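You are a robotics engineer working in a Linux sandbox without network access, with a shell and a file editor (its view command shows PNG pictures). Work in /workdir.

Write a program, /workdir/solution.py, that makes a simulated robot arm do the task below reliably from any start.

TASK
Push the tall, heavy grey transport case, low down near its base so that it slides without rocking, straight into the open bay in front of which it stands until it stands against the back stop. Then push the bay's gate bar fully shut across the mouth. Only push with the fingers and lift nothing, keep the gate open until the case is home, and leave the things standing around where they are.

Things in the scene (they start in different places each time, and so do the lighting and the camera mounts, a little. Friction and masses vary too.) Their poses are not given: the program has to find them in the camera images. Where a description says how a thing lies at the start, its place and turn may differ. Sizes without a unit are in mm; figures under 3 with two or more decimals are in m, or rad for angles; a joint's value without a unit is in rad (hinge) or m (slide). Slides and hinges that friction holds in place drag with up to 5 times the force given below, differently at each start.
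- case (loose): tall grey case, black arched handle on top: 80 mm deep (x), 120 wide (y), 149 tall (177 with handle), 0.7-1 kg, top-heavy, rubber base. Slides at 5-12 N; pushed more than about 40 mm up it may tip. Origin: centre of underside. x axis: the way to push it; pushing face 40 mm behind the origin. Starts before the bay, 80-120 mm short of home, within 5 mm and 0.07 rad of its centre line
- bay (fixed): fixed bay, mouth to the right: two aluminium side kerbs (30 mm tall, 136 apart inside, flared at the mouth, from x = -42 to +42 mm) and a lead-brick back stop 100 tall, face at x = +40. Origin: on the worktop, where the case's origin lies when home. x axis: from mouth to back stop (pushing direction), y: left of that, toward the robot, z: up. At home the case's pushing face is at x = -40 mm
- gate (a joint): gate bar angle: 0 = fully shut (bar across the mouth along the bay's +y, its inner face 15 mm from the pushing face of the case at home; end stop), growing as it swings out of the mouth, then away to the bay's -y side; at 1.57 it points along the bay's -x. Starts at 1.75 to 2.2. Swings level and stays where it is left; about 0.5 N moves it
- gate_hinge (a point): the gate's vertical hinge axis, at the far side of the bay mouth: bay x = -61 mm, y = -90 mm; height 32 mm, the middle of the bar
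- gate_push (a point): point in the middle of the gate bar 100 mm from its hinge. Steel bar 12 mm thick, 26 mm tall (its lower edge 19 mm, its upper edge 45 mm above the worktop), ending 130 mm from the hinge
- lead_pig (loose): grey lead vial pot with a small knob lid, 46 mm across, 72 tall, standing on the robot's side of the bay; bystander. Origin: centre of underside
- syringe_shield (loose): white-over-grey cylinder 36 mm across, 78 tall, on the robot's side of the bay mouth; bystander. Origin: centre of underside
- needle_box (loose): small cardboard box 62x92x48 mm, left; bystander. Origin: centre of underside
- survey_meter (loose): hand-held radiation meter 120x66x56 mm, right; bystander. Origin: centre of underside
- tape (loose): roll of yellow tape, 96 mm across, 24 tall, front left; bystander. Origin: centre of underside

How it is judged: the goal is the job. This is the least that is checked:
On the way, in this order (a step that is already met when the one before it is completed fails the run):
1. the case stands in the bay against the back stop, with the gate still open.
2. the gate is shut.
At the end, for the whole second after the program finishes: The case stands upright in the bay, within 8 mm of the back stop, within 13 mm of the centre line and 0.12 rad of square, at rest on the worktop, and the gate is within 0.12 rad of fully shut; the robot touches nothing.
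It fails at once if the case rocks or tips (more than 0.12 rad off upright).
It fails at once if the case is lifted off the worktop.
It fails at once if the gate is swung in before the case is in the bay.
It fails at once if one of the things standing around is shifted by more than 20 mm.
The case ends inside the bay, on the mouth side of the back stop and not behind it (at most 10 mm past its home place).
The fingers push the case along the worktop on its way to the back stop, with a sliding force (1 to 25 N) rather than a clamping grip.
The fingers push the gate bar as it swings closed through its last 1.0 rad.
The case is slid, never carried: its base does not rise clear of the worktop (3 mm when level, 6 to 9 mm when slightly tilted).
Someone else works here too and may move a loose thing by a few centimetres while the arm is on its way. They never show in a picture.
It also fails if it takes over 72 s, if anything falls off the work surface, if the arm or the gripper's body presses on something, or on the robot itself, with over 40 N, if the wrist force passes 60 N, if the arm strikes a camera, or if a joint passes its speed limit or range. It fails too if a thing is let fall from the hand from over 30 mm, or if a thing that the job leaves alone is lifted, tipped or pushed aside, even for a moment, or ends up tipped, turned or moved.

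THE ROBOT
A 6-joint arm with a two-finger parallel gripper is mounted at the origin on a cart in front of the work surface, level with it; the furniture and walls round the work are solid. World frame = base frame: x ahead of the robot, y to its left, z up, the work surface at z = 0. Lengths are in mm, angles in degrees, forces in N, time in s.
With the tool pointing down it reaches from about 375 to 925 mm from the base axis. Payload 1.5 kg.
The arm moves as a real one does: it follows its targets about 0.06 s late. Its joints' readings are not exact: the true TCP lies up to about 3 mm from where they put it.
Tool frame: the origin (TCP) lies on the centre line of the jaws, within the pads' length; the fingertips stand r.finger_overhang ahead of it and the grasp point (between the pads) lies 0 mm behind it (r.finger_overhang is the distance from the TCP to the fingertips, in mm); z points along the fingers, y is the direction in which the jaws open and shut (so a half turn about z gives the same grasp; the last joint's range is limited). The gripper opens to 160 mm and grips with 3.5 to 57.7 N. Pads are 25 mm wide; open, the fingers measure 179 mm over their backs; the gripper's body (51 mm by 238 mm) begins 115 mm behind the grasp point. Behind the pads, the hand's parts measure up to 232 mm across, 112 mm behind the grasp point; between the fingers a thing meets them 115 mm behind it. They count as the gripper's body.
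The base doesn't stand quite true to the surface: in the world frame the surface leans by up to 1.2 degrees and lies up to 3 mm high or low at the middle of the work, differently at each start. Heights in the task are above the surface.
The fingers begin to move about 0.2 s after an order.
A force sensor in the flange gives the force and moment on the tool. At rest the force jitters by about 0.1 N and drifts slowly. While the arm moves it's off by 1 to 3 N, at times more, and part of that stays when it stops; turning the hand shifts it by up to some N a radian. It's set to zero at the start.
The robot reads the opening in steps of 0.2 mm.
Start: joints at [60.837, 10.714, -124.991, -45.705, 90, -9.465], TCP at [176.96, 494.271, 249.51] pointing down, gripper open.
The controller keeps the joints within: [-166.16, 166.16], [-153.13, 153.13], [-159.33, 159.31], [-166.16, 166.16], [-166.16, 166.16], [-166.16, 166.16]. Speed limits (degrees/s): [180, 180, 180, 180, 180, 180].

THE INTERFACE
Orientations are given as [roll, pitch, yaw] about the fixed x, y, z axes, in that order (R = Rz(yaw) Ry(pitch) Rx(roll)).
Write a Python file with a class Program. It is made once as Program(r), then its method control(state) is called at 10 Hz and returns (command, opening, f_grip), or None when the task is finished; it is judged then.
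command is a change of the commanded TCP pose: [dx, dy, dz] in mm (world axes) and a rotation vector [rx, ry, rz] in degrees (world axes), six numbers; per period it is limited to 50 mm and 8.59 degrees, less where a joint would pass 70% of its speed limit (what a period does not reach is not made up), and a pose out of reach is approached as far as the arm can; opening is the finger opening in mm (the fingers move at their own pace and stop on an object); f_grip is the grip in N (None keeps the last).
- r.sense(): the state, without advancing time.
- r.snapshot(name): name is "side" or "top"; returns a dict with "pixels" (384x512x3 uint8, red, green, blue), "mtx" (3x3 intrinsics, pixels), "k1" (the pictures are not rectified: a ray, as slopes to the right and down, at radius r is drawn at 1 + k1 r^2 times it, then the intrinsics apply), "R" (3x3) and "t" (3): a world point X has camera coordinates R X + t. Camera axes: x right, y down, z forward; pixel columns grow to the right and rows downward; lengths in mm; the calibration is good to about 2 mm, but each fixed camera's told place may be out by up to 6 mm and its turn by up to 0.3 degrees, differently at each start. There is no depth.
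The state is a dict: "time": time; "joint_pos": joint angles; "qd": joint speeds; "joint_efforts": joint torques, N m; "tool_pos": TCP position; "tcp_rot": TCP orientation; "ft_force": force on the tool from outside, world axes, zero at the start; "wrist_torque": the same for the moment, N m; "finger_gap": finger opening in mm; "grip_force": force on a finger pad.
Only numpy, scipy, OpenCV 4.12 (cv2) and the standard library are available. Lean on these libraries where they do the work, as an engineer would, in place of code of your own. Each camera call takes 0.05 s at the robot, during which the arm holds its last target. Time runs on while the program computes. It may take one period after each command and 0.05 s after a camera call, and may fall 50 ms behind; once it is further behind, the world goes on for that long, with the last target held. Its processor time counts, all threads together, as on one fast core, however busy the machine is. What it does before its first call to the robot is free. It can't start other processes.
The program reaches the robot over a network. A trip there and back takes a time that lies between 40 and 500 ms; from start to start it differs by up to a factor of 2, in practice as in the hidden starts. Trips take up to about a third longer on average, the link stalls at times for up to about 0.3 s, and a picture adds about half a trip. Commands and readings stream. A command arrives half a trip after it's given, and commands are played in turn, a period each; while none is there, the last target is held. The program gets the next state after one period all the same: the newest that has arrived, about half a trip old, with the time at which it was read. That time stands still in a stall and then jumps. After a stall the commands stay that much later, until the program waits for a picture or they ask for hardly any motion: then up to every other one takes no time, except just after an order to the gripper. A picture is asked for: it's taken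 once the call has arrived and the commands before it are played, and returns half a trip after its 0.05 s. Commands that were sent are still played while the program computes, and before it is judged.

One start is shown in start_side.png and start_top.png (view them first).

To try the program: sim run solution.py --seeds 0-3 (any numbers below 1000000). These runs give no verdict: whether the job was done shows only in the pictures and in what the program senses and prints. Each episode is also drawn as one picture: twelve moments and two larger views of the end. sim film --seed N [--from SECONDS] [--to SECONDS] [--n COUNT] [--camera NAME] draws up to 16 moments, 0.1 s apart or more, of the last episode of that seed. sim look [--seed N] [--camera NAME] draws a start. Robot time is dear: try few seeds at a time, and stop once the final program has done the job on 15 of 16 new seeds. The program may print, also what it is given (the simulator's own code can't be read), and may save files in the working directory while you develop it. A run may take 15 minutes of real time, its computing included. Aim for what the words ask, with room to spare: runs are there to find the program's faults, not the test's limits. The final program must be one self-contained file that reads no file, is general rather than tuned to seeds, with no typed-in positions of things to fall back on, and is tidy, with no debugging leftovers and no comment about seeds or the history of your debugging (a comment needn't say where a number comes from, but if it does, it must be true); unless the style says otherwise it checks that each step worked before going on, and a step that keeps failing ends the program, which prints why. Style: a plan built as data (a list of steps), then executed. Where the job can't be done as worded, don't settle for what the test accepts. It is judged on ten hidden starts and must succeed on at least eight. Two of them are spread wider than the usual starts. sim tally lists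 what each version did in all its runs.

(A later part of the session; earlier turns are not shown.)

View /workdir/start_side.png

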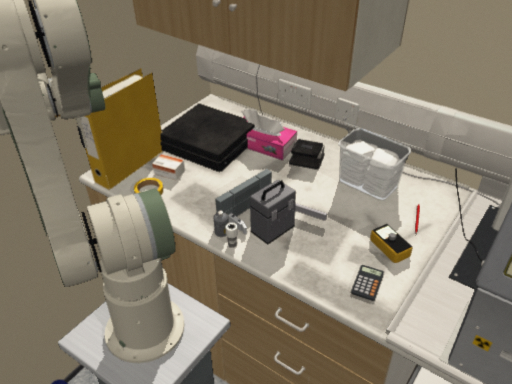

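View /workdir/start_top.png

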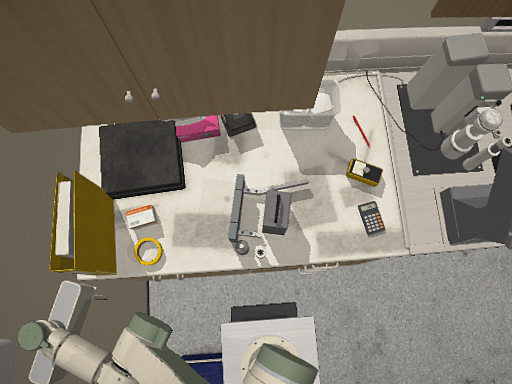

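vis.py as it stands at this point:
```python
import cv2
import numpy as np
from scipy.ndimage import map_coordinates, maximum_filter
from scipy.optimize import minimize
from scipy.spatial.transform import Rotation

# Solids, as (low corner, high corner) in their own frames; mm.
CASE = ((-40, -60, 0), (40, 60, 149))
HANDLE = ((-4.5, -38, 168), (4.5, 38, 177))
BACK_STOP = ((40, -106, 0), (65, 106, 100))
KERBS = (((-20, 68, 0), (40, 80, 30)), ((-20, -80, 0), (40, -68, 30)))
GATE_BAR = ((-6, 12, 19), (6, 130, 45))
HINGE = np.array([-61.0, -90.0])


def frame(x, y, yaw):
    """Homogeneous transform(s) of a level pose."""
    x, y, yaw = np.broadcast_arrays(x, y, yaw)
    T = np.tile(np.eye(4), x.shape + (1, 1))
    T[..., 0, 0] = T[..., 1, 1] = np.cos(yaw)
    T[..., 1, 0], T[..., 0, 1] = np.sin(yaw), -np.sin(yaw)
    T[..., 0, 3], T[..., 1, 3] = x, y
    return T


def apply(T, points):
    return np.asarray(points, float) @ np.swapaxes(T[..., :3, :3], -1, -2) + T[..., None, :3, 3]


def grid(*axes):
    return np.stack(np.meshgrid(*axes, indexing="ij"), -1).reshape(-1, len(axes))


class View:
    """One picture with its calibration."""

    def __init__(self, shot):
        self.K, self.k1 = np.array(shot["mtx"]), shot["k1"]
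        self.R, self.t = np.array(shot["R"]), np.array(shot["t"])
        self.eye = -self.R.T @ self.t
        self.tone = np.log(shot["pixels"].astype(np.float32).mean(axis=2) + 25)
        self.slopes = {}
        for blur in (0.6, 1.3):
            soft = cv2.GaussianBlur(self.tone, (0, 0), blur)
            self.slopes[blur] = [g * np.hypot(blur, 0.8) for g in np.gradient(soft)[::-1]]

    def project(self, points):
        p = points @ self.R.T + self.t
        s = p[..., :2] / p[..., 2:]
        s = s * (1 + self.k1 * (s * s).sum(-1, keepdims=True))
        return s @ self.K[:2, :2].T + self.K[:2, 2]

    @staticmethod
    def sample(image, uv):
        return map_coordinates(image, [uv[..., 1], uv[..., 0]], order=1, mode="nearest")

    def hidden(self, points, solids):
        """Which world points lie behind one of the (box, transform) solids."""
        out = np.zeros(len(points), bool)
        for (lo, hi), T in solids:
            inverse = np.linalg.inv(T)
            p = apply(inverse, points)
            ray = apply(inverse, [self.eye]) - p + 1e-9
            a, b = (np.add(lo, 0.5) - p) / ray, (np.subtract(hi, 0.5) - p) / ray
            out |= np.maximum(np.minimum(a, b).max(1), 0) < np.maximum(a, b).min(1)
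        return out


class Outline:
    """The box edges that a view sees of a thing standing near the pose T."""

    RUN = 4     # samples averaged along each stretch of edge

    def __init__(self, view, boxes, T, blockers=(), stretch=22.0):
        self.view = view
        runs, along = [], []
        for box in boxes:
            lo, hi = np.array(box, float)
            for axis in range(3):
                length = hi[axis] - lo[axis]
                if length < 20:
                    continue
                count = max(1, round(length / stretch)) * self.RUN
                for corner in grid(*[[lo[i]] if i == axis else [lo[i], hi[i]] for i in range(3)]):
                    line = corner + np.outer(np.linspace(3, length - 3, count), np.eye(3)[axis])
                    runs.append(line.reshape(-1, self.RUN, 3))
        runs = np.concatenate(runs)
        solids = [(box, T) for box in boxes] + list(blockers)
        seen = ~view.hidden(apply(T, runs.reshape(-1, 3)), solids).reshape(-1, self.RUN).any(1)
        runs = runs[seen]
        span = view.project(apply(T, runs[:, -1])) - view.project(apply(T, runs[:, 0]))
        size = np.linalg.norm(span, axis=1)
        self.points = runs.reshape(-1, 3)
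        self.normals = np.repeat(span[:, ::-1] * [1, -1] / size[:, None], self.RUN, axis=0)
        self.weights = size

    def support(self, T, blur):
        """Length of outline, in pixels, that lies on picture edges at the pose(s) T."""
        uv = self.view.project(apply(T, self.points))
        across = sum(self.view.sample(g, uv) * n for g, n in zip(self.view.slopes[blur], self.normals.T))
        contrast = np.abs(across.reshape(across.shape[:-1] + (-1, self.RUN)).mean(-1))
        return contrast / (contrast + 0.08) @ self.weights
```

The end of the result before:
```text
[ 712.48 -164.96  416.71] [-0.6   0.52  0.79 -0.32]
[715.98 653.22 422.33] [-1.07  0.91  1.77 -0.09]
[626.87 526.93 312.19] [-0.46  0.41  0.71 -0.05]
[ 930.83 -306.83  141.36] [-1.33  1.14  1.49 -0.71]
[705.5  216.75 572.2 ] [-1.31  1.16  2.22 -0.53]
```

```bash
cd /workdir; python3 - <<'E'
s=open('vis.py').read()
i=s.index("        runs = runs[seen]")
s=s[:i]+'''        self.points = runs[seen].reshape(-1, 3)
        self.length = self._stretches(T)[2].sum()

    def _stretches(self, T):
        uv = self.view.project(apply(T, self.points))
        uv = uv.reshape(uv.shape[:-2] + (-1, self.RUN, 2))
        span = uv[..., -1, :] - uv[..., 0, :]
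        return uv, span, np.linalg.norm(span, axis=-1)

    def support(self, T, blur):
        """Length of outline, in pixels, that lies on picture edges at the pose(s) T."""
        uv, span, size = self._stretches(T)
        du, dv = (self.view.sample(g, uv).mean(-1) for g in self.view.slopes[blur])
        contrast = np.abs(du * span[..., 1] - dv * span[..., 0]) / size
        return (size * contrast / (contrast + 0.08)).sum(-1)


def best_pose(score, guess, reach, step):
    """Maximise score(poses, blur) round a guess, on ever finer grids."""
    pose, reach, step = (np.array(v, float) for v in (guess, reach, step))
    for blur in (1.3, 1.3, 0.6, 0.6, 0.6):
        poses = pose + grid(*[s * np.arange(-round(r / s), round(r / s) + 1) for r, s in zip(reach, step)])
        values = score(poses, blur)
        pose = poses[np.argmax(values)]
        reach, step = step, step / 2
    return pose, values.max()


def handle_candidates(view, count):
    """Poses of the strongest dark bars, the size of the handle, at the handle's height."""
    cell = 3.0
    xs, ys = np.arange(380, 820, cell), np.arange(-350, 350, cell)
    cells = grid(xs, ys, [HANDLE[1][2]]).reshape(len(xs), len(ys), 3)
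    plan = view.sample(view.tone, view.project(cells))
    offsets = grid(*[cell * np.arange(-16, 17)] * 2)
    yaws = np.radians(np.arange(15, 150, 7.5))
    response = []
    for yaw in yaws:
        across, along = (offsets @ frame(0, 0, yaw)[:2, :2]).T
        strips = [(np.abs(across - c) < w) & (np.abs(along) < 40) for c, w in ((0, 3.5), (-20, 9), (20, 9))]
        bar, left, right = (cv2.filter2D(plan, -1, (s / s.sum()).reshape(33, 33)) for s in strips)
        response.append(np.minimum(left, right) - bar)
    response = np.array(response)
    best = response.max(0)
    peaks = np.argwhere(best == maximum_filter(best, 15))
    peaks = sorted(peaks, key=lambda p: -best[tuple(p)])[:count]
    return [np.array([xs[i], ys[j], yaws[response[:, i, j].argmax()]]) for i, j in peaks]


def fit(view, boxes, base, guess, reach, step, blockers=()):
    outline = Outline(view, boxes, base @ frame(*guess), blockers)
    pose, value = best_pose(lambda p, blur: outline.support(base @ frame(*p.T), blur), guess, reach, step)
    return base @ frame(*pose), value / outline.length


def pose_of(T):
    return np.array([T[0, 3], T[1, 3], np.arctan2(T[1, 0], T[0, 0])])
'''
open('vis.py','w').write(s)
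E
cat > t2.py <<'E'
from vis import *
import pickle,glob,time
np.set_printoptions(precision=2,suppress=True,linewidth=170)
D=[pickle.load(open(f,'rb')) for f in sorted(glob.glob('data/g_*'))]
I=np.eye(4);out=[]
BAY=(BACK_STOP,)+KERBS
for k,d in enumerate(D):
    t=time.process_time()
    top,side=View(d['top']),View(d['side'])
    c=[fit(top,(CASE,HANDLE),frame(*g),(0,0,0),(6,12,.08),(3,4,.04)) for g in handle_candidates(top,3)]
    C,q=max(c,key=lambda a:a[1])
    B,qb=fit(top,BAY,C,(100,0,0),(36,24,.12),(4,4,.04),[(CASE,C)])
    C2,q2=fit(side,(CASE,HANDLE),C,(0,0,0),(24,24,.03),(4,4,.03))
    rel=np.linalg.inv(B)@C
    B2,qb2=fit(side,BAY,C2@np.linalg.inv(rel),(0,0,0),(4,4,.02),(2,2,.02),[(CASE,C2)])
    rel2=np.linalg.inv(B2)@C2
    u=[1,1,57.3]
    print(k,np.array([a[1] for a in c]),'%.2f %.2f %.2f'%(qb,q2,qb2),pose_of(B)*u,(pose_of(B2)-pose_of(B))*u,pose_of(rel)*u,(pose_of(rel2)-pose_of(rel))*u,'%.2f'%(time.process_time()-t))
    out.append((C,B,C2,B2))
pickle.dump(out,open('fits.pkl','wb'))
def avg(n,j,z,ext=(-130,110,-140,140)):
    acc=0
    for d,o in zip(D,out):
        v=View(d[n]);xs=np.arange(ext[0],ext[1],.5);ys=np.arange(ext[2],ext[3],.5)
        uv=v.project(apply(o[j],grid(xs,ys,[z]))).reshape(len(xs),len(ys),2).astype('f4')
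        acc=acc+cv2.remap(d[n]['pixels'][...,::-1],uv,None,cv2.INTER_CUBIC)/len(D)
    im=acc.astype('u1').copy()
    for x in range(-120,ext[1],20):
        cv2.putText(im,str(x),(0,2*(x-ext[0])),0,.4,(0,0,255))
        for y in range(-120,ext[3],20): im[2*(x-ext[0]),2*(y-ext[2])]=(0,0,255);cv2.circle(im,(2*(y-ext[2]),2*(x-ext[0])),1,(0,0,255))
    for y in range(-120,ext[3],40):cv2.putText(im,str(y),(2*(y-ext[2]),10),0,.4,(0,0,255))
    return im
cv2.imwrite('z.png',cv2.vconcat([cv2.hconcat([avg('top',1,30),avg('top',1,100),avg('top',0,149)]),cv2.hconcat([avg('side',3,30),avg('side',3,100),avg('side',2,149)])]))
E
python3 t2.py
```

View /workdir/z.png

```text
0 [0.72 0.27 0.36] 0.67 0.64 0.58 [524.51  26.37  69.65] [  4.08 -17.4   -0.61] [-83.08 -16.33  -0.29] [2.25 3.08 3.29] 0.60
1 [0.7  0.29 0.42] 0.62 0.62 0.56 [582.57  34.14  54.27] [-18.87   2.77  -1.86] [-89.08   2.27   1.43] [-1.63 -8.14  1.43] 0.49
2 [0.65 0.3  0.49] 0.63 0.62 0.54 [568.13 -29.38  56.23] [-1.3  10.03 -1.65] [-95.47  -5.73   0.29] [-7.23 -1.86 -3.29] 0.55
3 [0.74 0.28 0.44] 0.67 0.60 0.61 [551.51  78.47  60.  ] [-7.27 -2.43 -1.22] [-95.98  -2.13   1.72] [-1.78 -3.39 -0.29] 0.56
4 [0.75 0.42 0.37] 0.64 0.61 0.58 [584.88  23.93  55.37] [ 1.49 -3.01 -1.43] [-95.64 -10.48  -2.86] [-0.43 -0.6   0.36] 0.55
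5 [0.71 0.46 0.27] 0.66 0.68 0.65 [580.51   4.16  61.01] [ 2.46  3.19 -2.54] [-119.49   -6.96   -3.87] [-1.57 -4.66  1.79] 0.52
6 [0.32 0.75 0.44] 0.67 0.63 0.64 [526.72 127.27  60.15] [-5.38  6.13 -0.79] [-111.17    2.86    2.01] [-3.42 -1.81  1.22] 0.54
7 [0.66 0.39 0.28] 0.59 0.64 0.59 [547.42  83.51  66.07] [14.94  3.12 -2.33] [-100.07   -7.01    2.01] [-1.76  4.5  -0.14] 0.53
8 [0.74 0.5  0.33] 0.56 0.62 0.53 [523.06 -82.36  74.86] [-16.42   4.16   0.04] [-89.2   -9.6    2.15] [0.34 1.13 3.29] 0.57
9 [0.75 0.27 0.3 ] 0.55 0.60 0.59 [519.89 -49.99  73.14] [ 0.48 -8.94  0.32] [-85.36 -10.28   0.86] [-0.14  4.41 -2.79] 0.45
10 [0.58 0.27 0.29] 0.51 0.56 0.53 [532.34 -89.76  57.71] [-0.11  3.68 -2.44] [-103.87  -13.54    0.57] [ 6.42 -0.87  3.29] 0.42
11 [0.35 0.36 0.3 ] 0.11 0.23 0.18 [562.41  52.04  54.94] [ 4.54 20.44 -6.59] [-75.97  20.05   1.29] [-9.06  3.42  2.94] 0.41
12 [0.76 0.35 0.44] 0.66 0.65 0.61 [567.46  62.83  59.14] [-9.3   0.93 -1.43] [-107.34   -7.74   -4.15] [ 0.88 -1.11  2.08] 0.43
13 [0.63 0.33 0.25] 0.61 0.64 0.58 [574.29   9.19  60.58] [-12.24  -4.01  -2.47] [-118.43   -2.81   -3.72] [ 1.02 -5.42  3.01] 0.45
14 [0.63 0.26 0.34] 0.55 0.59 0.57 [503.95  36.88  75.06] [-1.31 -5.66  0.5 ] [-89.23  -6.96   4.3 ] [-6.69  3.35  1.43] 0.42
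15 [0.28 0.68 0.28] 0.62 0.63 0.64 [515.21  -2.73  55.37] [-8.82 -9.62 -3.22] [-99.94 -14.5   -0.72] [ 1.27 -1.96  2.58] 0.48
16 [0.66 0.27 0.29] 0.54 0.62 0.59 [538.01 -66.16  70.28] [ 5.37 -7.79 -0.64] [-93.05 -11.68   2.72] [-1.9   6.01 -1.29] 0.41
17 [0.75 0.35 0.42] 0.65 0.67 0.62 [571.72  30.47  64.07] [11.26  0.85 -2.9 ] [-96.77 -15.4    2.01] [2.13 0.19 2.15] 0.61
18 [0.25 0.35 0.7 ] 0.66 0.66 0.60 [561.64 130.1   56.14] [-3.57  3.58 -2.76] [-109.51    0.14   -0.86] [-2.91 -9.35  3.29] 0.60
19 [0.71 0.33 0.43] 0.67 0.63 0.61 [528.86 128.51  56.42] [-4.05  6.3  -1.36] [-83.25   1.08  -1.43] [-2.59 -6.65  2.44] 0.66
20 [0.7  0.28 0.28] 0.48 0.62 0.41 [601.49   6.79  69.42] [-0.62  4.82 -0.29] [-99.63   7.54   3.44] [-2.54 -3.19 -1.65] 0.60
21 [0.38 0.34 0.66] 0.63 0.65 0.59 [586.28  17.9   56.37] [-19.05 -17.01   1.15] [-95.58  -9.07  -3.87] [ 4.1   6.55 -0.5 ] 0.59
22 [0.78 0.35 0.26] 0.57 0.58 0.53 [513.73 -43.67  71.71] [-2.15 -4.44 -0.5 ] [-105.17   -4.29    3.15] [5.96 2.04 3.29] 0.60
23 [0.63 0.3  0.42] 0.57 0.61 0.55 [570.19  38.91  56.94] [-6.58  5.32  0.5 ] [-94.38  -0.52  -2.72] [-1.26  0.2  -0.72] 0.62
```

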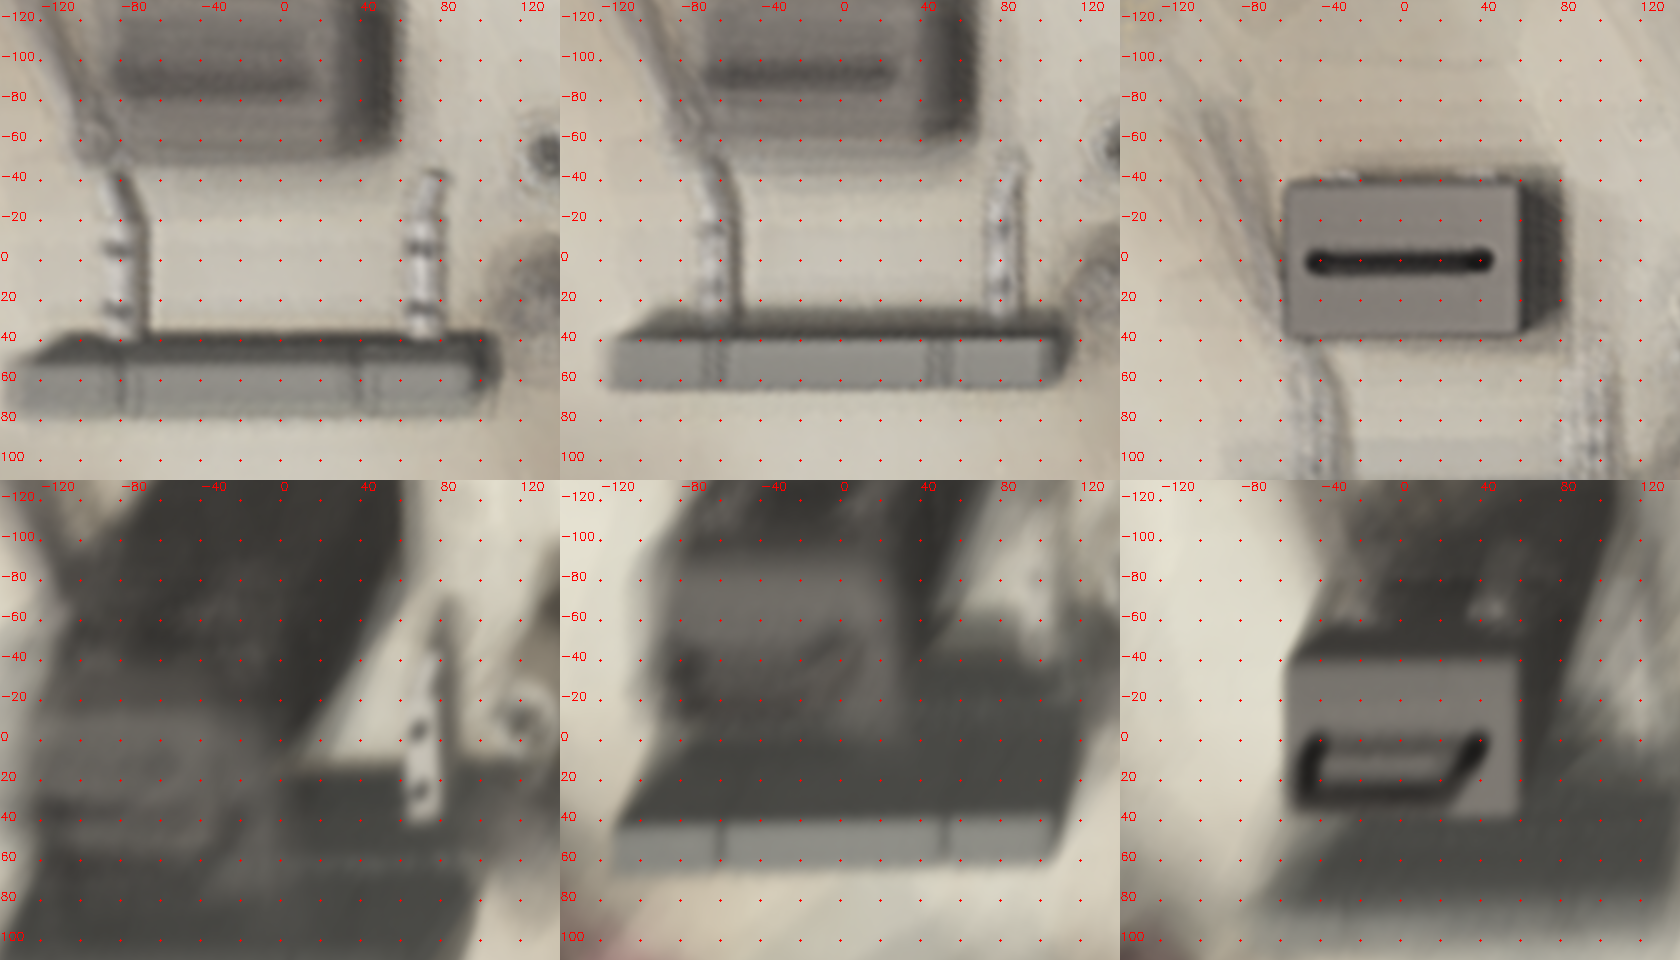

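```bash
cd /workdir; sed -i 's/^BACK_STOP.*/BACK_STOP = ((40, -112, 0), (65, 112, 100))/; s/^KERBS.*/KERBS = (((-20, 68, 0), (40, 84, 30)), ((-20, -84, 0), (40, -68, 30)))/' vis.py; sed -i 's/handle_candidates(top,3)/handle_candidates(top,7)/' t2.py; python3 t2.py
```

View /workdir/z.png

```text
0 [0.72 0.27 0.36 0.4  0.32 0.37 0.32] 0.66 0.64 0.60 [528.26  24.96  70.08] [  4.28 -16.82  -0.61] [-83.15 -11.71  -0.72] [1.61 3.05 3.29] 0.56
1 [0.7  0.29 0.42 0.41 0.33 0.29 0.24] 0.64 0.62 0.60 [583.54  33.78  54.27] [-14.44   0.14   0.07] [-89.36   3.27   1.43] [-2.22  0.05 -0.5 ] 0.51
2 [0.65 0.3  0.49 0.3  0.29 0.4  0.41] 0.62 0.62 0.57 [568.   -29.58  56.66] [ 3.92  7.27 -1.65] [-95.26  -5.01  -0.14] [-7.98  4.06 -3.29] 0.55
3 [0.74 0.28 0.44 0.4  0.38 0.33 0.41] 0.70 0.60 0.64 [551.73  78.35  59.57] [-0.87 -4.48  1.29] [-95.97  -2.6    2.15] [-3.26  7.47 -2.79] 0.55
4 [0.75 0.42 0.37 0.26 0.3  0.29 0.32] 0.68 0.61 0.60 [590.65  20.77  56.09] [-1.01 -2.02 -0.07] [-96.36  -2.74  -3.58] [-0.08 -0.94 -1.  ] 0.47
5 [0.71 0.46 0.27 0.31 0.37 0.33 0.25] 0.66 0.68 0.67 [580.64   4.37  61.15] [ 4.92  3.22 -0.61] [-119.76   -6.64   -4.01] [-3.14  1.56 -0.14] 0.48
6 [0.32 0.75 0.44 0.39 0.27 0.3  0.33] 0.67 0.63 0.65 [524.28 128.    59.86] [-2.16  5.42 -1.43] [-110.58   -0.17    2.29] [-4.43  0.01  1.86] 0.52
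7 [0.66 0.39 0.28 0.32 0.29 0.33 0.31] 0.60 0.64 0.61 [551.41  81.37  65.93] [11.04  5.95 -2.33] [-99.72  -2.74   2.15] [-2.76 -0.24 -0.14] 0.61
8 [0.74 0.5  0.33 0.35 0.32 0.37 0.35] 0.53 0.62 0.56 [524.9  -83.3   74.15] [-18.53   4.93   0.04] [-88.68  -8.69   2.87] [ 0.17 -1.1   3.29] 0.50
9 [0.75 0.27 0.3  0.35 0.47 0.25 0.29] 0.54 0.60 0.57 [519.65 -51.74  74.58] [ 4.01 -7.98 -0.25] [-83.83  -7.91  -0.57] [-1.86  6.69 -2.22] 0.46
10 [0.58 0.27 0.29 0.32 0.3  0.28 0.35] 0.57 0.56 0.54 [538.16 -93.65  57.71] [-3.37  6.97 -1.15] [-103.69   -6.54    0.57] [ 5.03 -3.21  2.01] 0.47
11 [0.35 0.36 0.3  0.74 0.28 0.25 0.35] 0.64 0.57 0.52 [509.78 -31.99  55.37] [12.68  6.97  0.  ] [-114.23    3.53   -3.15] [-3.48  0.94 -0.21] 0.47
12 [0.76 0.35 0.44 0.39 0.32 0.28 0.31] 0.65 0.65 0.62 [567.73  62.34  58.86] [-6.65  0.52  0.07] [-107.02   -7.8    -3.87] [-0.34  4.18  0.57] 0.45
13 [0.63 0.33 0.25 0.41 0.37 0.35 0.27] 0.60 0.64 0.60 [574.57   8.7   60.86] [-8.57 -5.14 -1.04] [-118.16   -1.74   -4.01] [-0.03  1.25  1.58] 0.49
14 [0.63 0.26 0.34 0.36 0.3  0.34 0.25] 0.57 0.59 0.58 [505.79  38.57  76.2 ] [-0.72 -7.91  0.5 ] [-91.43  -3.78   3.15] [-4.55  4.6   1.43] 0.50
15 [0.28 0.68 0.28 0.23 0.29 0.4  0.23] 0.64 0.63 0.67 [518.59  -5.74  55.23] [ -6.45 -10.15  -1.07] [-99.36 -10.26  -0.57] [-0.33  4.    0.43] 0.53
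16 [0.66 0.27 0.29 0.36 0.33 0.31 0.46] 0.49 0.62 0.58 [539.68 -66.67  73.  ] [ 6.08 -8.17 -2.79] [-93.5  -5.5  -0. ] [-1.48  3.33  0.86] 0.53
17 [0.75 0.35 0.42 0.41 0.23 0.35 0.37] 0.66 0.67 0.64 [577.23  27.48  63.92] [10.1   1.9  -1.47] [-96.47  -9.37   2.15] [1.22 1.06 0.72] 0.54
18 [0.25 0.35 0.7  0.32 0.29 0.35 0.34] 0.67 0.66 0.64 [562.27 130.57  56.28] [ 1.18 -2.82  0.47] [-110.25    0.68   -1.  ] [-0.51  4.49  0.07] 0.53
19 [0.71 0.33 0.43 0.38 0.33 0.26 0.28] 0.67 0.63 0.64 [529.21 128.57  56.42] [0.69 3.28 0.93] [-83.49   1.34  -1.43] [-2.76  2.41  0.14] 0.54
20 [0.7  0.28 0.28 0.34 0.28 0.31 0.26] 0.52 0.62 0.46 [593.9   10.18  68.13] [3.44 2.12 0.93] [-100.09   -3.01    4.73] [-1.47  3.7  -2.86] 0.50
21 [0.38 0.34 0.66 0.32 0.41 0.45 0.44] 0.62 0.65 0.64 [591.59  14.14  56.09] [-18.97 -16.41   0.29] [-95.38  -3.05  -3.58] [3.61 4.93 0.36] 0.46
22 [0.78 0.35 0.26 0.52 0.31 0.32 0.25] 0.58 0.58 0.53 [518.18 -45.4   71.28] [-3.61 -2.16  0.29] [-104.94   -0.3     3.58] [4.23 1.35 2.51] 0.52
23 [0.63 0.3  0.42 0.41 0.31 0.28 0.26] 0.59 0.61 0.56 [576.25  35.77  57.37] [-9.6   6.64  0.29] [-95.01   6.98  -3.15] [-0.72 -3.41 -0.5 ] 0.45
```

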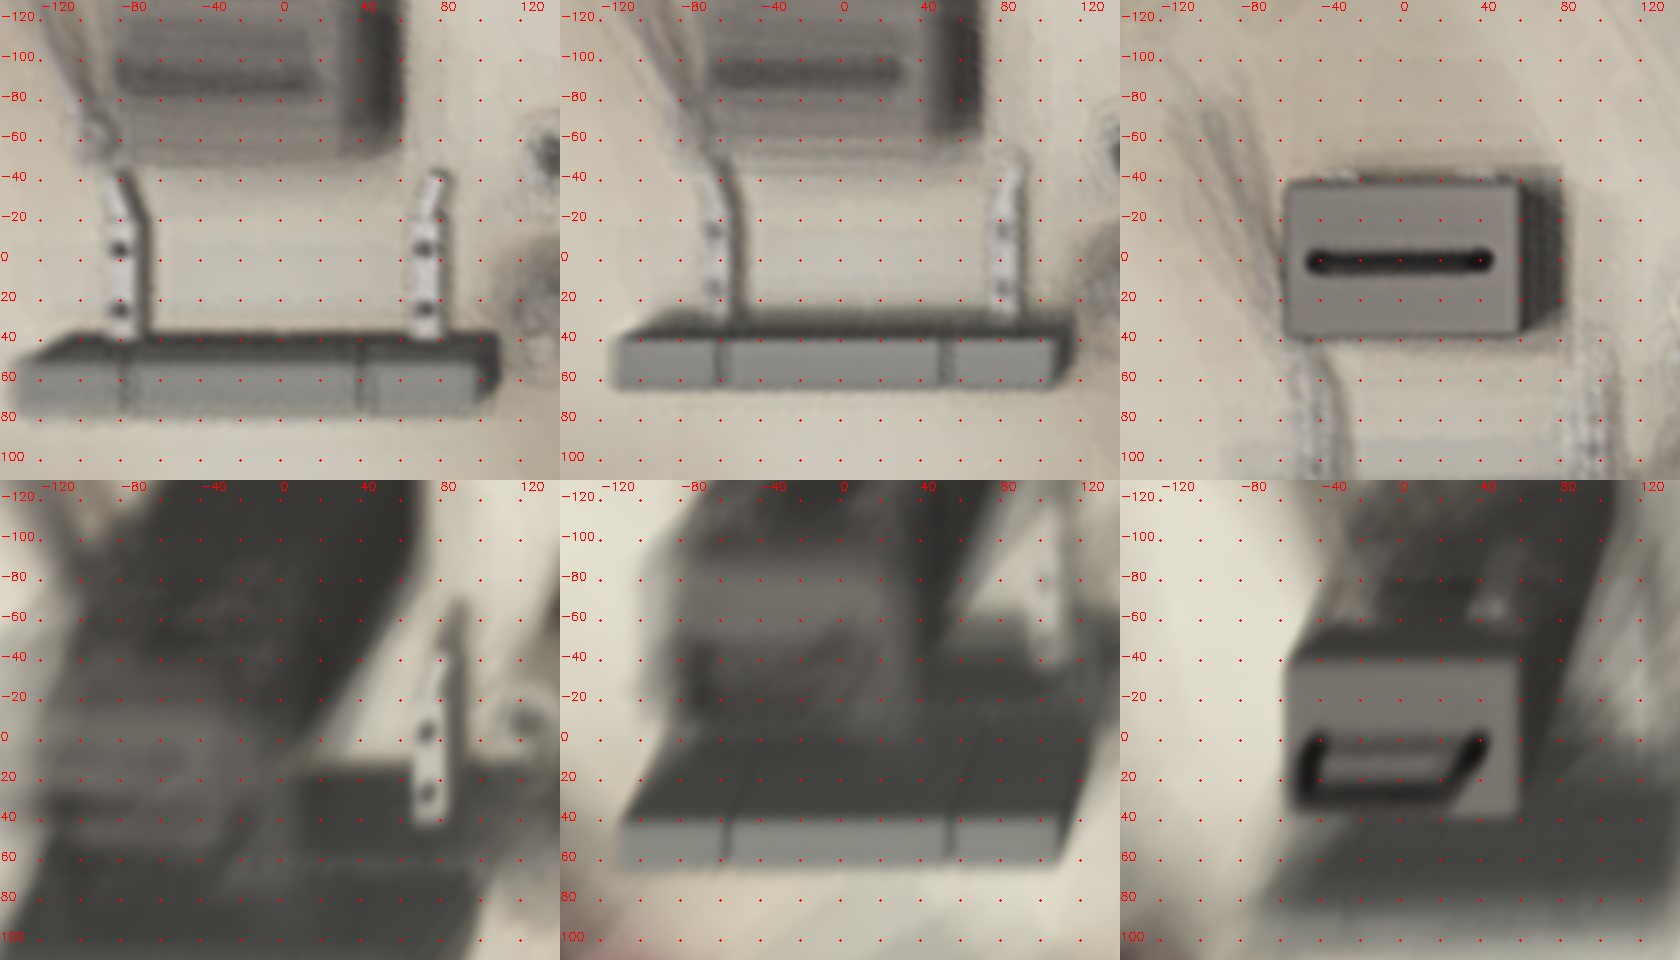

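```bash
cd /workdir; python3 - <<'E'
s=open('vis.py').read()
s=s.replace("((40, -112, 0), (65, 112, 100))","((40, -110, 0), (65, 110, 100))")
s=s.replace("GATE_BAR =","""BAY_MARKS = ([(x, y, 31) for x in (-5, 26) for y in (-76, 76)]             # bolt heads
             + [(x, y, 100) for x in (47, 58) for y in (-55, 55)])         # joints between bricks
CASE_MARKS = [(0, y, 173) for y in range(-30, 31, 12)]                     # the handle
GATE_BAR =""")
s=s.replace("""        self.tone = np.log(shot["pixels"].astype(np.float32).mean(axis=2) + 25)
""","""        grey = shot["pixels"].astype(np.float32).mean(axis=2) + 25
        self.tone = np.log(grey)
        level = cv2.GaussianBlur(grey, (0, 0), 5)
        self.dark = {}
""")
s=s.replace("""            soft = cv2.GaussianBlur(self.tone, (0, 0), blur)
            self.slopes[blur] = [g * np.hypot(blur, 0.8) for g in np.gradient(soft)[::-1]]
""","""            soft = cv2.GaussianBlur(grey, (0, 0), blur)
            self.slopes[blur] = [g * np.hypot(blur, 0.8) / level for g in np.gradient(soft)[::-1]]
            self.dark[blur] = (cv2.morphologyEx(soft, cv2.MORPH_CLOSE, np.ones((5, 5))) - soft) * np.hypot(blur, 0.8) / level
""")
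s=s.replace("def __init__(self, view, boxes, T, blockers=(), stretch=22.0):\n        self.view = view","def __init__(self, view, model, T, blockers=(), stretch=22.0):\n        self.view = view\n        boxes, marks = model")
s=s.replace("        self.length =","        marks = np.reshape(marks, (-1, 3))\n        self.marks = marks[~view.hidden(apply(T, marks), blockers)]\n        self.length =")
s=s.replace("        return (size * contrast / (contrast + 0.08)).sum(-1)","""        dark = self.view.sample(self.view.dark[blur], self.view.project(apply(T, self.marks)))
        return (size * contrast / (contrast + SAT)).sum(-1) + MW * (dark / (dark + SAT)).sum(-1)""")
s=s.replace("HINGE =","import os\nSAT=float(os.environ.get('SAT',.2));MW=float(os.environ.get('MW',8))\nHINGE =")
open('vis.py','w').write(s)
s=open('t2.py').read()
s=s.replace("BAY=(BACK_STOP,)+KERBS","BAY=((BACK_STOP,)+KERBS,BAY_MARKS);CM=((CASE,),CASE_MARKS);S=[]").replace("(CASE,HANDLE)","CM")
s=s.replace("    out.append","    S.append(np.r_[pose_of(rel)*u,(pose_of(rel2)-pose_of(rel))*u,(pose_of(B2)-pose_of(B))*u]);out.append")
s=s.replace("pickle.dump","print('mean',np.mean(S,0),'\\nstd',np.std(S,0))\npickle.dump")
s+='''
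def face(n,j,f):
    acc=0
    for d,o in zip(D,out):
        v=View(d[n]);a=np.arange(-90,90,.4);z=np.arange(190,-20,-.4)
        g=grid(z,a);uv=v.project(apply(o[j],f(g[:,1],g[:,0]))).reshape(len(z),len(a),2).astype('f4')
        acc=acc+cv2.remap(d[n]['pixels'][...,::-1],uv,None,cv2.INTER_CUBIC)/len(D)
    im=(np.sqrt(acc.clip(0,255)/255)*255).astype('u1')
    for A in range(-80,90,20):
        for Z in range(0,190,20):cv2.circle(im,(int((A+90)/.4),int((190-Z)/.4)),1,(0,0,255))
    return im
cv2.imwrite('z2.png',cv2.hconcat([face('side',2,lambda a,z:np.c_[a*0-40,-a,z]),face('side',2,lambda a,z:np.c_[-a,a*0+60,z]),face('side',2,lambda a,z:np.c_[a*0,-a,z])]))
'''
open('t2.py','w').write(s)
E
SAT=.08 python3 t2.py | tail -2; SAT=.5 python3 t2.py | tail -2; python3 t2.py
```

View /workdir/z.png

View /workdir/z2.png

```text
mean [-96.85  -2.75   0.11   0.     0.02   0.22  -3.22  -0.56  -0.63] 
std [12.58  4.33  2.41  3.62  3.83  1.59  7.81  7.72  1.21]
mean [-94.99  -5.06   0.4   -0.35   0.27  -0.23  -3.22  -0.05  -0.18] 
std [13.54  6.48  3.17  3.72  4.29  1.54  7.51  7.76  0.77]
0 [0.7  0.26 0.34 0.32 0.21 0.19 0.17] 0.51 0.60 0.38 [525.35  26.35  70.08] [ -4.31 -14.39  -1.4 ] [-83.65 -14.91  -0.57] [ 2.45 -7.25  1.93] 0.47
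1 [0.67 0.27 0.35 0.41 0.29 0.2  0.23] 0.38 0.55 0.33 [564.53  22.38  53.99] [-19.23  -4.48  -0.72] [-68.61  -5.81   1.72] [ 7.45 -2.66  0.5 ] 0.48
2 [0.64 0.27 0.49 0.21 0.19 0.2  0.4 ] 0.60 0.56 0.43 [572.32 -32.02  56.8 ] [ 0.58  9.61 -0.93] [-97.34   2.06  -4.01] [-3.74 -0.98 -0.79] 0.58
3 [0.72 0.26 0.43 0.38 0.32 0.34 0.39] 0.64 0.53 0.51 [551.96  78.74  59.86] [-1.31 -4.51  1.15] [-95.68  -3.86   1.86] [-1.8   7.88 -2.87] 0.43
4 [0.72 0.41 0.38 0.24 0.16 0.2  0.17] 0.43 0.53 0.33 [571.37   4.44  55.51] [-4.71 -3.03  0.97] [-71.57 -10.36  -2.72] [ 3.9  -1.98 -1.5 ] 0.46
5 [0.67 0.44 0.15 0.2  0.33 0.19 0.32] 0.58 0.64 0.53 [582.13   4.2   60.58] [ 4.52  2.04 -0.93] [-119.9    -7.71   -2.29] [-2.85  2.9  -1.  ] 0.44
6 [0.29 0.72 0.42 0.36 0.25 0.21 0.26] 0.62 0.55 0.55 [528.31 126.49  60.29] [-3.49  5.58 -0.04] [-110.7     4.41    1.86] [-1.6   1.19 -0.29] 0.43
7 [0.62 0.37 0.17 0.16 0.15 0.28 0.28] 0.42 0.61 0.33 [539.67  62.24  66.79] [ 2.35  5.39 -2.08] [-77.17  -4.49   1.29] [ 5.08 -6.85  1.86] 0.42
8 [0.72 0.46 0.3  0.27 0.21 0.2  0.2 ] 0.42 0.57 0.38 [520.95 -83.81  74.15] [-15.11   6.01  -0.39] [-87.49 -12.11   3.01] [-1.51  0.99  3.29] 0.44
9 [0.71 0.25 0.21 0.33 0.41 0.24 0.23] 0.51 0.55 0.44 [524.2  -53.26  74.72] [-0.65 -6.25 -0.43] [-83.78  -2.91  -0.57] [-1.03  0.95 -0.64] 0.45
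10 [0.57 0.26 0.27 0.29 0.2  0.21 0.32] 0.48 0.50 0.40 [535.94 -98.19  58.14] [-0.28  9.94 -1.29] [-95.29  -6.39   4.58] [-4.22 -0.64 -1.5 ] 0.54
11 [0.29 0.34 0.3  0.76 0.25 0.22 0.28] 0.58 0.50 0.39 [511.4  -32.67  55.37] [11.39  6.19  0.14] [-115.14    5.53   -3.87] [ 0.03 -0.41 -0.36] 0.55
12 [0.74 0.34 0.44 0.36 0.3  0.28 0.21] 0.64 0.60 0.51 [571.31  60.42  59.14] [-7.09  0.79  0.64] [-107.44   -2.71   -2.29] [ 1.77  2.75 -2.58] 0.61
13 [0.57 0.29 0.22 0.37 0.38 0.33 0.2 ] 0.56 0.60 0.46 [578.56   6.73  60.72] [-10.57  -4.71  -0.64] [-118.96    1.67   -4.3 ] [ 1.39  0.63 -0.43] 0.62
14 [0.54 0.23 0.32 0.28 0.2  0.31 0.21] 0.55 0.56 0.43 [510.1   37.95  77.06] [-3.65 -8.21  0.21] [-91.6   -0.56   3.01] [-2.64  2.54  0.43] 0.61
15 [0.26 0.62 0.18 0.18 0.15 0.41 0.2 ] 0.51 0.57 0.52 [519.49  -5.77  55.08] [ -8.36 -10.47  -2.15] [-99.83  -9.75  -0.43] [1.93 0.55 1.29] 0.59
16 [0.59 0.24 0.19 0.15 0.24 0.14 0.38] 0.39 0.57 0.36 [532.32 -69.71  71.71] [ 1.55 -4.46 -0.64] [-85.75 -13.    -0.  ] [-7.63  1.82  0.64] 0.52
17 [0.73 0.31 0.39 0.4  0.24 0.21 0.18] 0.53 0.64 0.51 [576.74  27.57  62.78] [11.2   0.8  -0.61] [-96.47 -12.06   3.29] [ 2.82  3.34 -0.36] 0.60
18 [0.25 0.33 0.68 0.31 0.2  0.3  0.29] 0.59 0.60 0.52 [562.4  130.23  56.14] [-0.1  -1.75 -0.64] [-108.75    1.04   -0.29] [-3.51  0.41  0.43] 0.60
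19 [0.72 0.29 0.4  0.35 0.38 0.24 0.22] 0.61 0.55 0.50 [529.03 128.17  56.28] [0.89 4.87 1.43] [-81.5    0.3    0.14] [-2.73  3.9  -0.36] 0.60
20 [0.65 0.28 0.21 0.31 0.27 0.22 0.16] 0.46 0.57 0.36 [593.9   10.19  68.13] [3.12 3.79 0.68] [-100.02   -3.76    4.58] [-1.63  1.93 -2.08] 0.50
21 [0.38 0.32 0.62 0.14 0.36 0.45 0.41] 0.48 0.58 0.51 [588.35  16.35  55.94] [-15.06 -18.87  -0.5 ] [-98.39  -7.28  -1.  ] [ 7.74  7.59 -1.  ] 0.44
22 [0.75 0.34 0.23 0.42 0.21 0.19 0.21] 0.41 0.53 0.31 [511.97 -57.66  65.69] [-5.98 12.44  2.22] [-90.87 -11.16   8.88] [-8.67 -2.05 -3.29] 0.44
23 [0.59 0.28 0.39 0.35 0.27 0.22 0.23] 0.52 0.53 0.41 [574.13  36.94  57.23] [-7.56  5.28  0.25] [-96.19   4.18  -1.  ] [ 2.56 -0.85 -2.08] 0.43
mean [-95.09  -4.57   0.45  -0.27   0.65  -0.45  -2.99  -0.35  -0.24] 
std [13.59  5.91  3.07  4.06  3.45  1.56  7.35  7.7   1.04]
```

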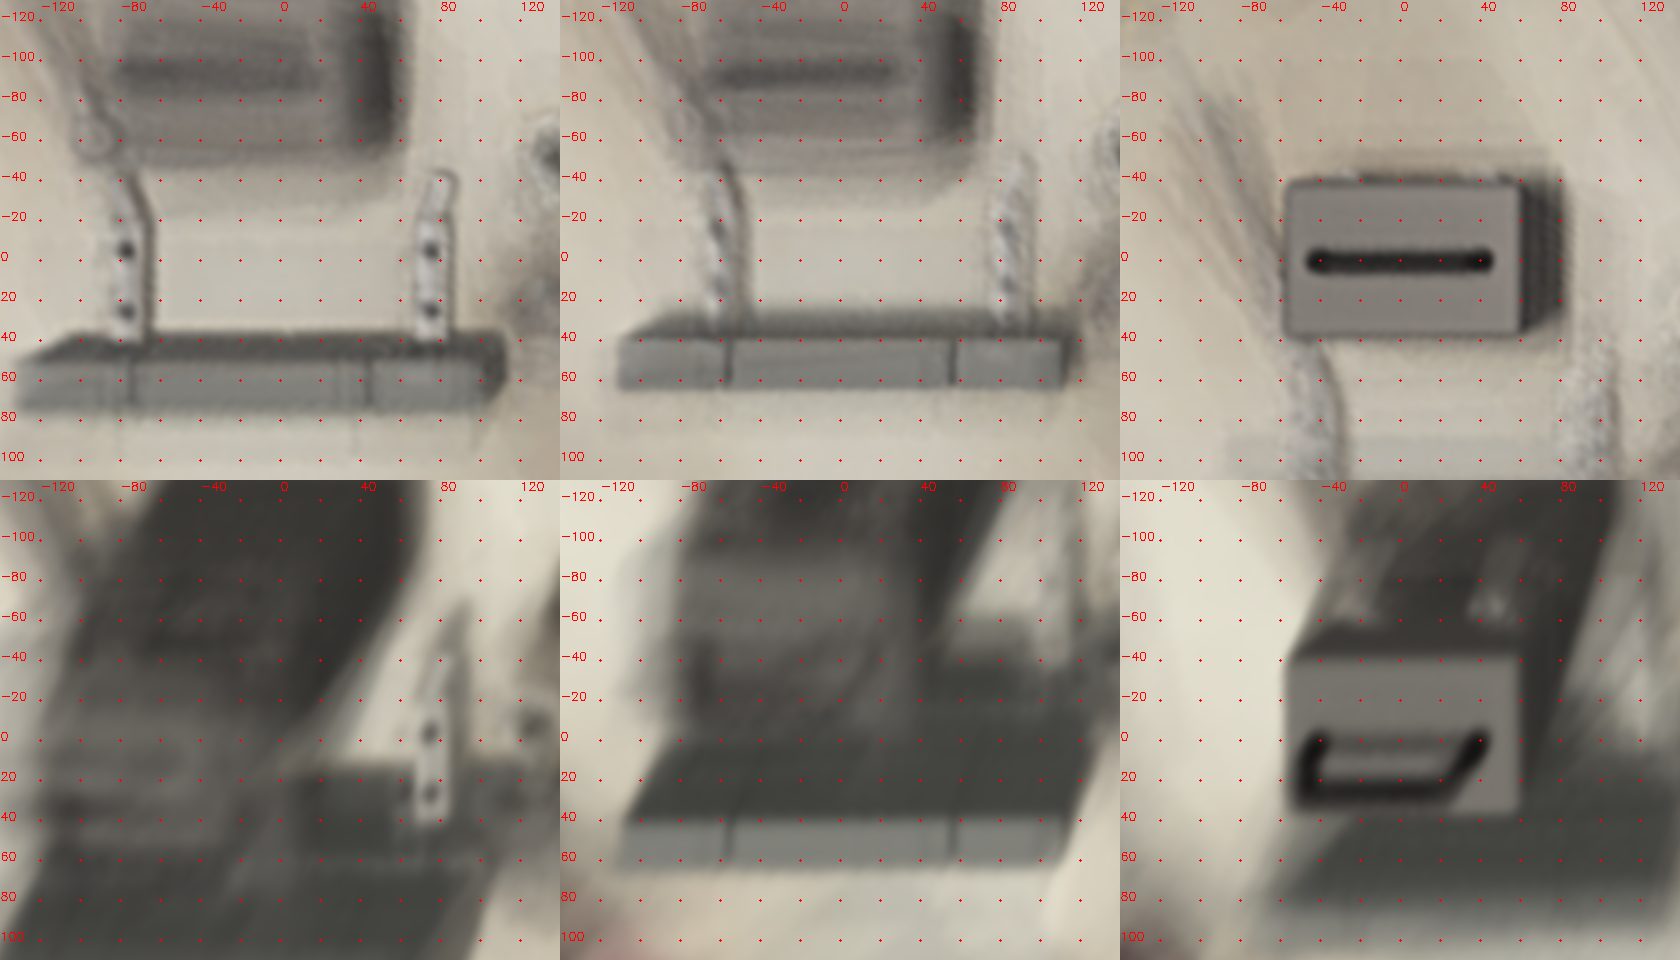

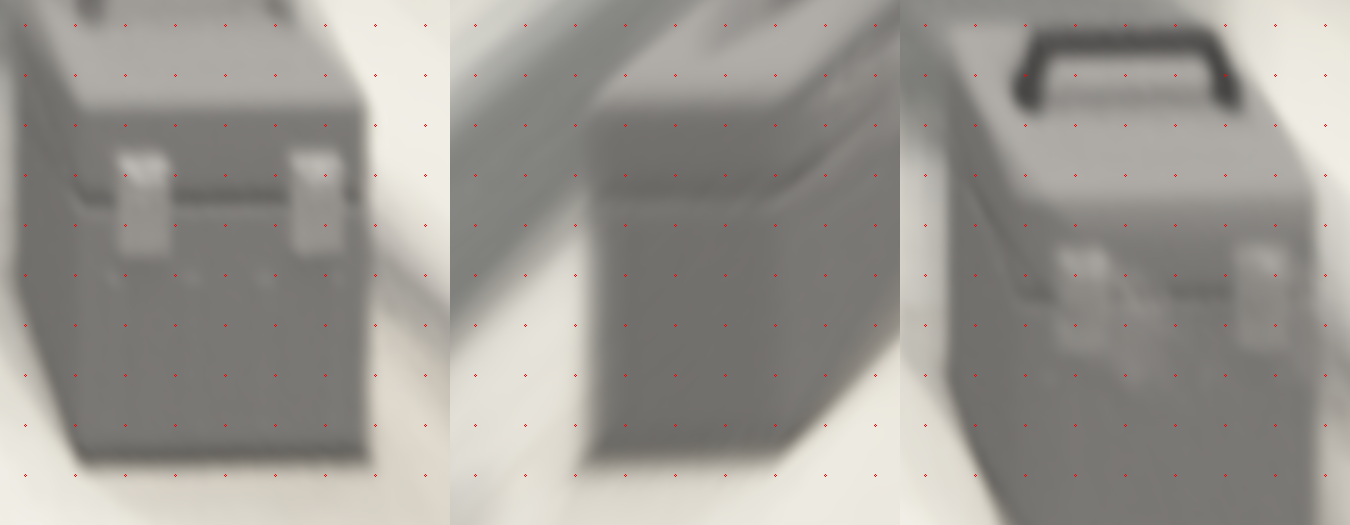

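```bash
cd /workdir; python3 - <<'E'
s=open('vis.py').read()
i=s.index("def best_pose");j=s.index("def handle_cand")
s=s[:i]+'''def best_pose(score, guess, reach, step, keep=5):
    """Maximise score(poses): search a grid round the guess, then polish its best peaks."""
    axes = [g + s * np.arange(-round(r / s), round(r / s) + 1) for g, r, s in zip(guess, reach, step)]
    poses = grid(*axes)
    values = score(poses)
    peak = values == maximum_filter(values.reshape([len(a) for a in axes]), 3).ravel()
    poses = poses[peak][np.argsort(-values[peak])[:keep]]
    moves = grid(*[(-s, 0, s) for s in step])
    for scale in (0.5, 0.5, 0.25, 0.25, 0.12, 0.12, 0.06):
        trials = poses[:, None] + scale * moves
        values = score(trials.reshape(-1, len(step))).reshape(len(poses), -1)
        poses = trials[np.arange(len(poses)), values.argmax(1)]
    return poses[values.max(1).argmax()], values.max()


'''+s[j:]
s=s.replace("lambda p, blur: outline.support(base @ frame(*p.T), blur)","lambda p: outline.support(base @ frame(*p.T), BL)").replace("for blur in (0.6, 1.3)","for blur in (BL,)").replace("SAT=","BL=float(os.environ.get('BL',.6));SAT=")
open('vis.py','w').write(s)
E
sed -i 's/(36,24,.12),(4,4,.04)/(36,18,.12),(3,3,.03)/; s/(24,24,.03),(4,4,.03)/(24,24,.03),(3,3,.03)/;s/(4,4,.02),(2,2,.02)/(9,9,.04),(3,3,.02)/' t2.py
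for S in .1 .2 .5; do for M in 4 10; do echo $S $M; SAT=$S MW=$M python3 t2.py | tail -2;done; done; python3 t2.py
```

```text
.1 4
mean [-99.38  -0.46  -0.05  -0.05   1.32  -0.23  -2.65  -0.89  -0.09] 
std [9.82 3.84 2.87 2.66 2.41 1.87 8.16 6.54 0.75]
.1 10
mean [-99.13  -0.51   0.09   0.05   1.33  -0.18  -2.69  -1.09  -0.19] 
std [9.93 3.86 2.92 2.61 2.33 1.46 7.73 6.76 0.71]
.2 4
mean [-99.39  -0.36  -0.05   0.09   1.34  -0.15  -2.65  -0.83   0.02] 
std [9.94 3.76 2.72 2.82 2.28 1.74 8.14 6.67 0.68]
.2 10
mean [-99.16  -0.38   0.1    0.21   1.5   -0.48  -2.67  -0.97  -0.01] 
std [9.92 3.69 2.86 2.43 1.95 1.28 7.67 6.76 0.6 ]
.5 4
mean [-99.05  -0.35   0.12   0.07   1.32  -0.4   -2.56  -0.72   0.09] 
std [9.88 3.69 2.75 2.59 1.75 1.53 7.77 6.81 0.63]
.5 10
mean [-99.02  -0.22   0.13   0.19   0.91  -0.29  -2.72  -0.73  -0.11] 
std [9.84 3.57 2.77 2.3  1.85 1.27 7.55 6.83 0.61]
0 [0.7  0.26 0.34 0.35 0.2  0.19 0.18] 0.59 0.60 0.47 [534.67  22.45  69.81] [  0.74 -15.14  -0.68] [-83.15  -5.2   -0.43] [ 0.87 -1.36  1.21] 0.85
1 [0.67 0.27 0.35 0.41 0.29 0.2  0.23] 0.55 0.55 0.46 [583.6   34.02  54.52] [-14.21  -0.51  -0.19] [-89.19   3.59   1.07] [ 1.12 -0.46  0.3 ] 0.79
2 [0.64 0.27 0.49 0.21 0.24 0.21 0.4 ] 0.60 0.56 0.43 [572.29 -31.86  56.85] [ 0.57  9.48 -1.  ] [-97.46   2.04  -4.07] [-3.39 -1.16 -0.72] 0.80
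3 [0.72 0.27 0.43 0.38 0.32 0.35 0.39] 0.64 0.53 0.51 [551.94  78.68  59.8 ] [-1.44 -4.57  1.11] [-95.6   -3.96   1.93] [-1.61  7.8  -2.93] 0.80
4 [0.72 0.42 0.38 0.24 0.18 0.2  0.18] 0.62 0.53 0.48 [589.91  20.65  56.22] [ 1.22 -3.12 -0.05] [-95.5   -3.1   -3.44] [ 1.09  1.58 -0.5 ] 0.85
5 [0.67 0.44 0.19 0.21 0.33 0.2  0.32] 0.66 0.64 0.54 [585.76   1.77  61.48] [2.53 3.88 0.21] [-119.61   -1.48   -3.33] [-3.39  2.63 -1.93] 0.77
6 [0.29 0.72 0.42 0.36 0.26 0.21 0.28] 0.62 0.55 0.55 [528.35 126.48  60.34] [-3.48  5.55 -0.11] [-110.7     4.55    1.82] [-1.66  1.18 -0.22] 0.86
7 [0.62 0.37 0.18 0.17 0.16 0.29 0.3 ] 0.56 0.62 0.48 [556.88  79.04  66.14] [ 8.97  6.15 -0.8 ] [-99.43   3.56   1.94] [1.13 0.55 1.87] 0.81
8 [0.72 0.46 0.3  0.28 0.22 0.21 0.21] 0.51 0.57 0.46 [535.07 -81.84  73.72] [-16.59   1.78   0.4 ] [-93.25   0.23   3.44] [2.82 1.86 2.51] 0.80
9 [0.71 0.25 0.21 0.33 0.41 0.24 0.23] 0.54 0.55 0.44 [525.08 -50.26  74.46] [-1.55 -9.27 -0.17] [-86.88  -3.25  -0.33] [ 2.04  1.35 -0.79] 0.77
10 [0.57 0.26 0.28 0.29 0.21 0.21 0.32] 0.51 0.50 0.40 [538.3  -94.14  57.78] [-2.56  5.79 -0.87] [-99.94  -7.15   4.95] [ 0.46  0.36 -1.94] 0.86
11 [0.29 0.35 0.3  0.76 0.25 0.23 0.28] 0.58 0.50 0.39 [511.46 -32.57  55.49] [11.22  6.09 -0.07] [-115.24    5.74   -3.97] [ 0.19 -0.81 -0.15] 0.81
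12 [0.74 0.34 0.44 0.36 0.3  0.28 0.21] 0.64 0.60 0.51 [571.23  60.35  59.06] [-7.05  0.8   0.72] [-107.35   -2.91   -2.36] [ 1.77  3.   -2.44] 0.79
13 [0.57 0.29 0.23 0.37 0.38 0.33 0.2 ] 0.56 0.60 0.46 [578.63   6.69  60.73] [-9.89 -4.72 -0.24] [-118.95    1.78   -4.3 ] [ 0.97  2.06 -0.72] 0.85
14 [0.54 0.24 0.32 0.31 0.22 0.31 0.21] 0.55 0.56 0.43 [509.96  37.85  76.97] [-3.45 -8.06  0.35] [-91.48  -0.83   3.11] [-2.83  2.92  0.29] 0.80
15 [0.26 0.62 0.18 0.19 0.15 0.41 0.21] 0.58 0.57 0.54 [522.61  -8.16  55.62] [-10.28  -8.93  -1.09] [-99.53  -4.9   -0.96] [ 1.52 -0.03  0.23] 0.64
16 [0.59 0.24 0.19 0.16 0.25 0.15 0.38] 0.51 0.58 0.45 [546.78 -67.47  71.29] [ 0.88 -8.78  0.36] [-94.    -2.51   3.01] [-2.7   5.19  4.15] 0.55
17 [0.73 0.31 0.42 0.42 0.24 0.22 0.2 ] 0.63 0.64 0.52 [582.07  25.41  63.28] [8.43 2.44 0.1 ] [-97.03  -5.47   2.78] [ 2.54  1.19 -1.07] 0.53
18 [0.25 0.33 0.68 0.29 0.2  0.32 0.29] 0.59 0.60 0.52 [562.52 130.24  56.16] [-0.28 -1.84 -0.57] [-108.81    1.19   -0.33] [-3.22  0.47  0.34] 0.55
19 [0.72 0.29 0.4  0.34 0.38 0.24 0.2 ] 0.61 0.54 0.50 [529.04 128.06  56.33] [1.07 5.13 1.36] [-81.43   0.42   0.1 ] [-2.57  2.86 -0.93] 0.60
20 [0.65 0.28 0.22 0.31 0.27 0.23 0.17] 0.46 0.57 0.36 [593.81  10.22  68.11] [3.11 3.78 0.68] [-100.01   -3.9     4.61] [-1.64  2.   -2.07] 0.62
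21 [0.38 0.32 0.62 0.15 0.36 0.45 0.41] 0.56 0.58 0.51 [596.27  10.65  56.33] [-21.36 -14.61   0.09] [-98.09   3.13  -1.39] [ 7.58  1.   -1.58] 0.61
22 [0.75 0.34 0.23 0.45 0.21 0.2  0.21] 0.54 0.53 0.42 [521.58 -49.55  71.34] [-3.21  0.69  0.09] [-102.49    4.55    3.23] [1.64 1.11 0.34] 0.55
23 [0.59 0.28 0.39 0.35 0.25 0.22 0.23] 0.52 0.53 0.42 [573.99  37.01  57.25] [-7.39  5.34  0.26] [-94.49   4.17  -3.44] [ 0.55 -1.04  0.29] 0.65
mean [-99.15  -0.4    0.15   0.14   1.43  -0.27  -2.67  -0.94  -0.01] 
std [9.94 3.73 2.89 2.52 2.02 1.58 7.68 6.8  0.62]
```

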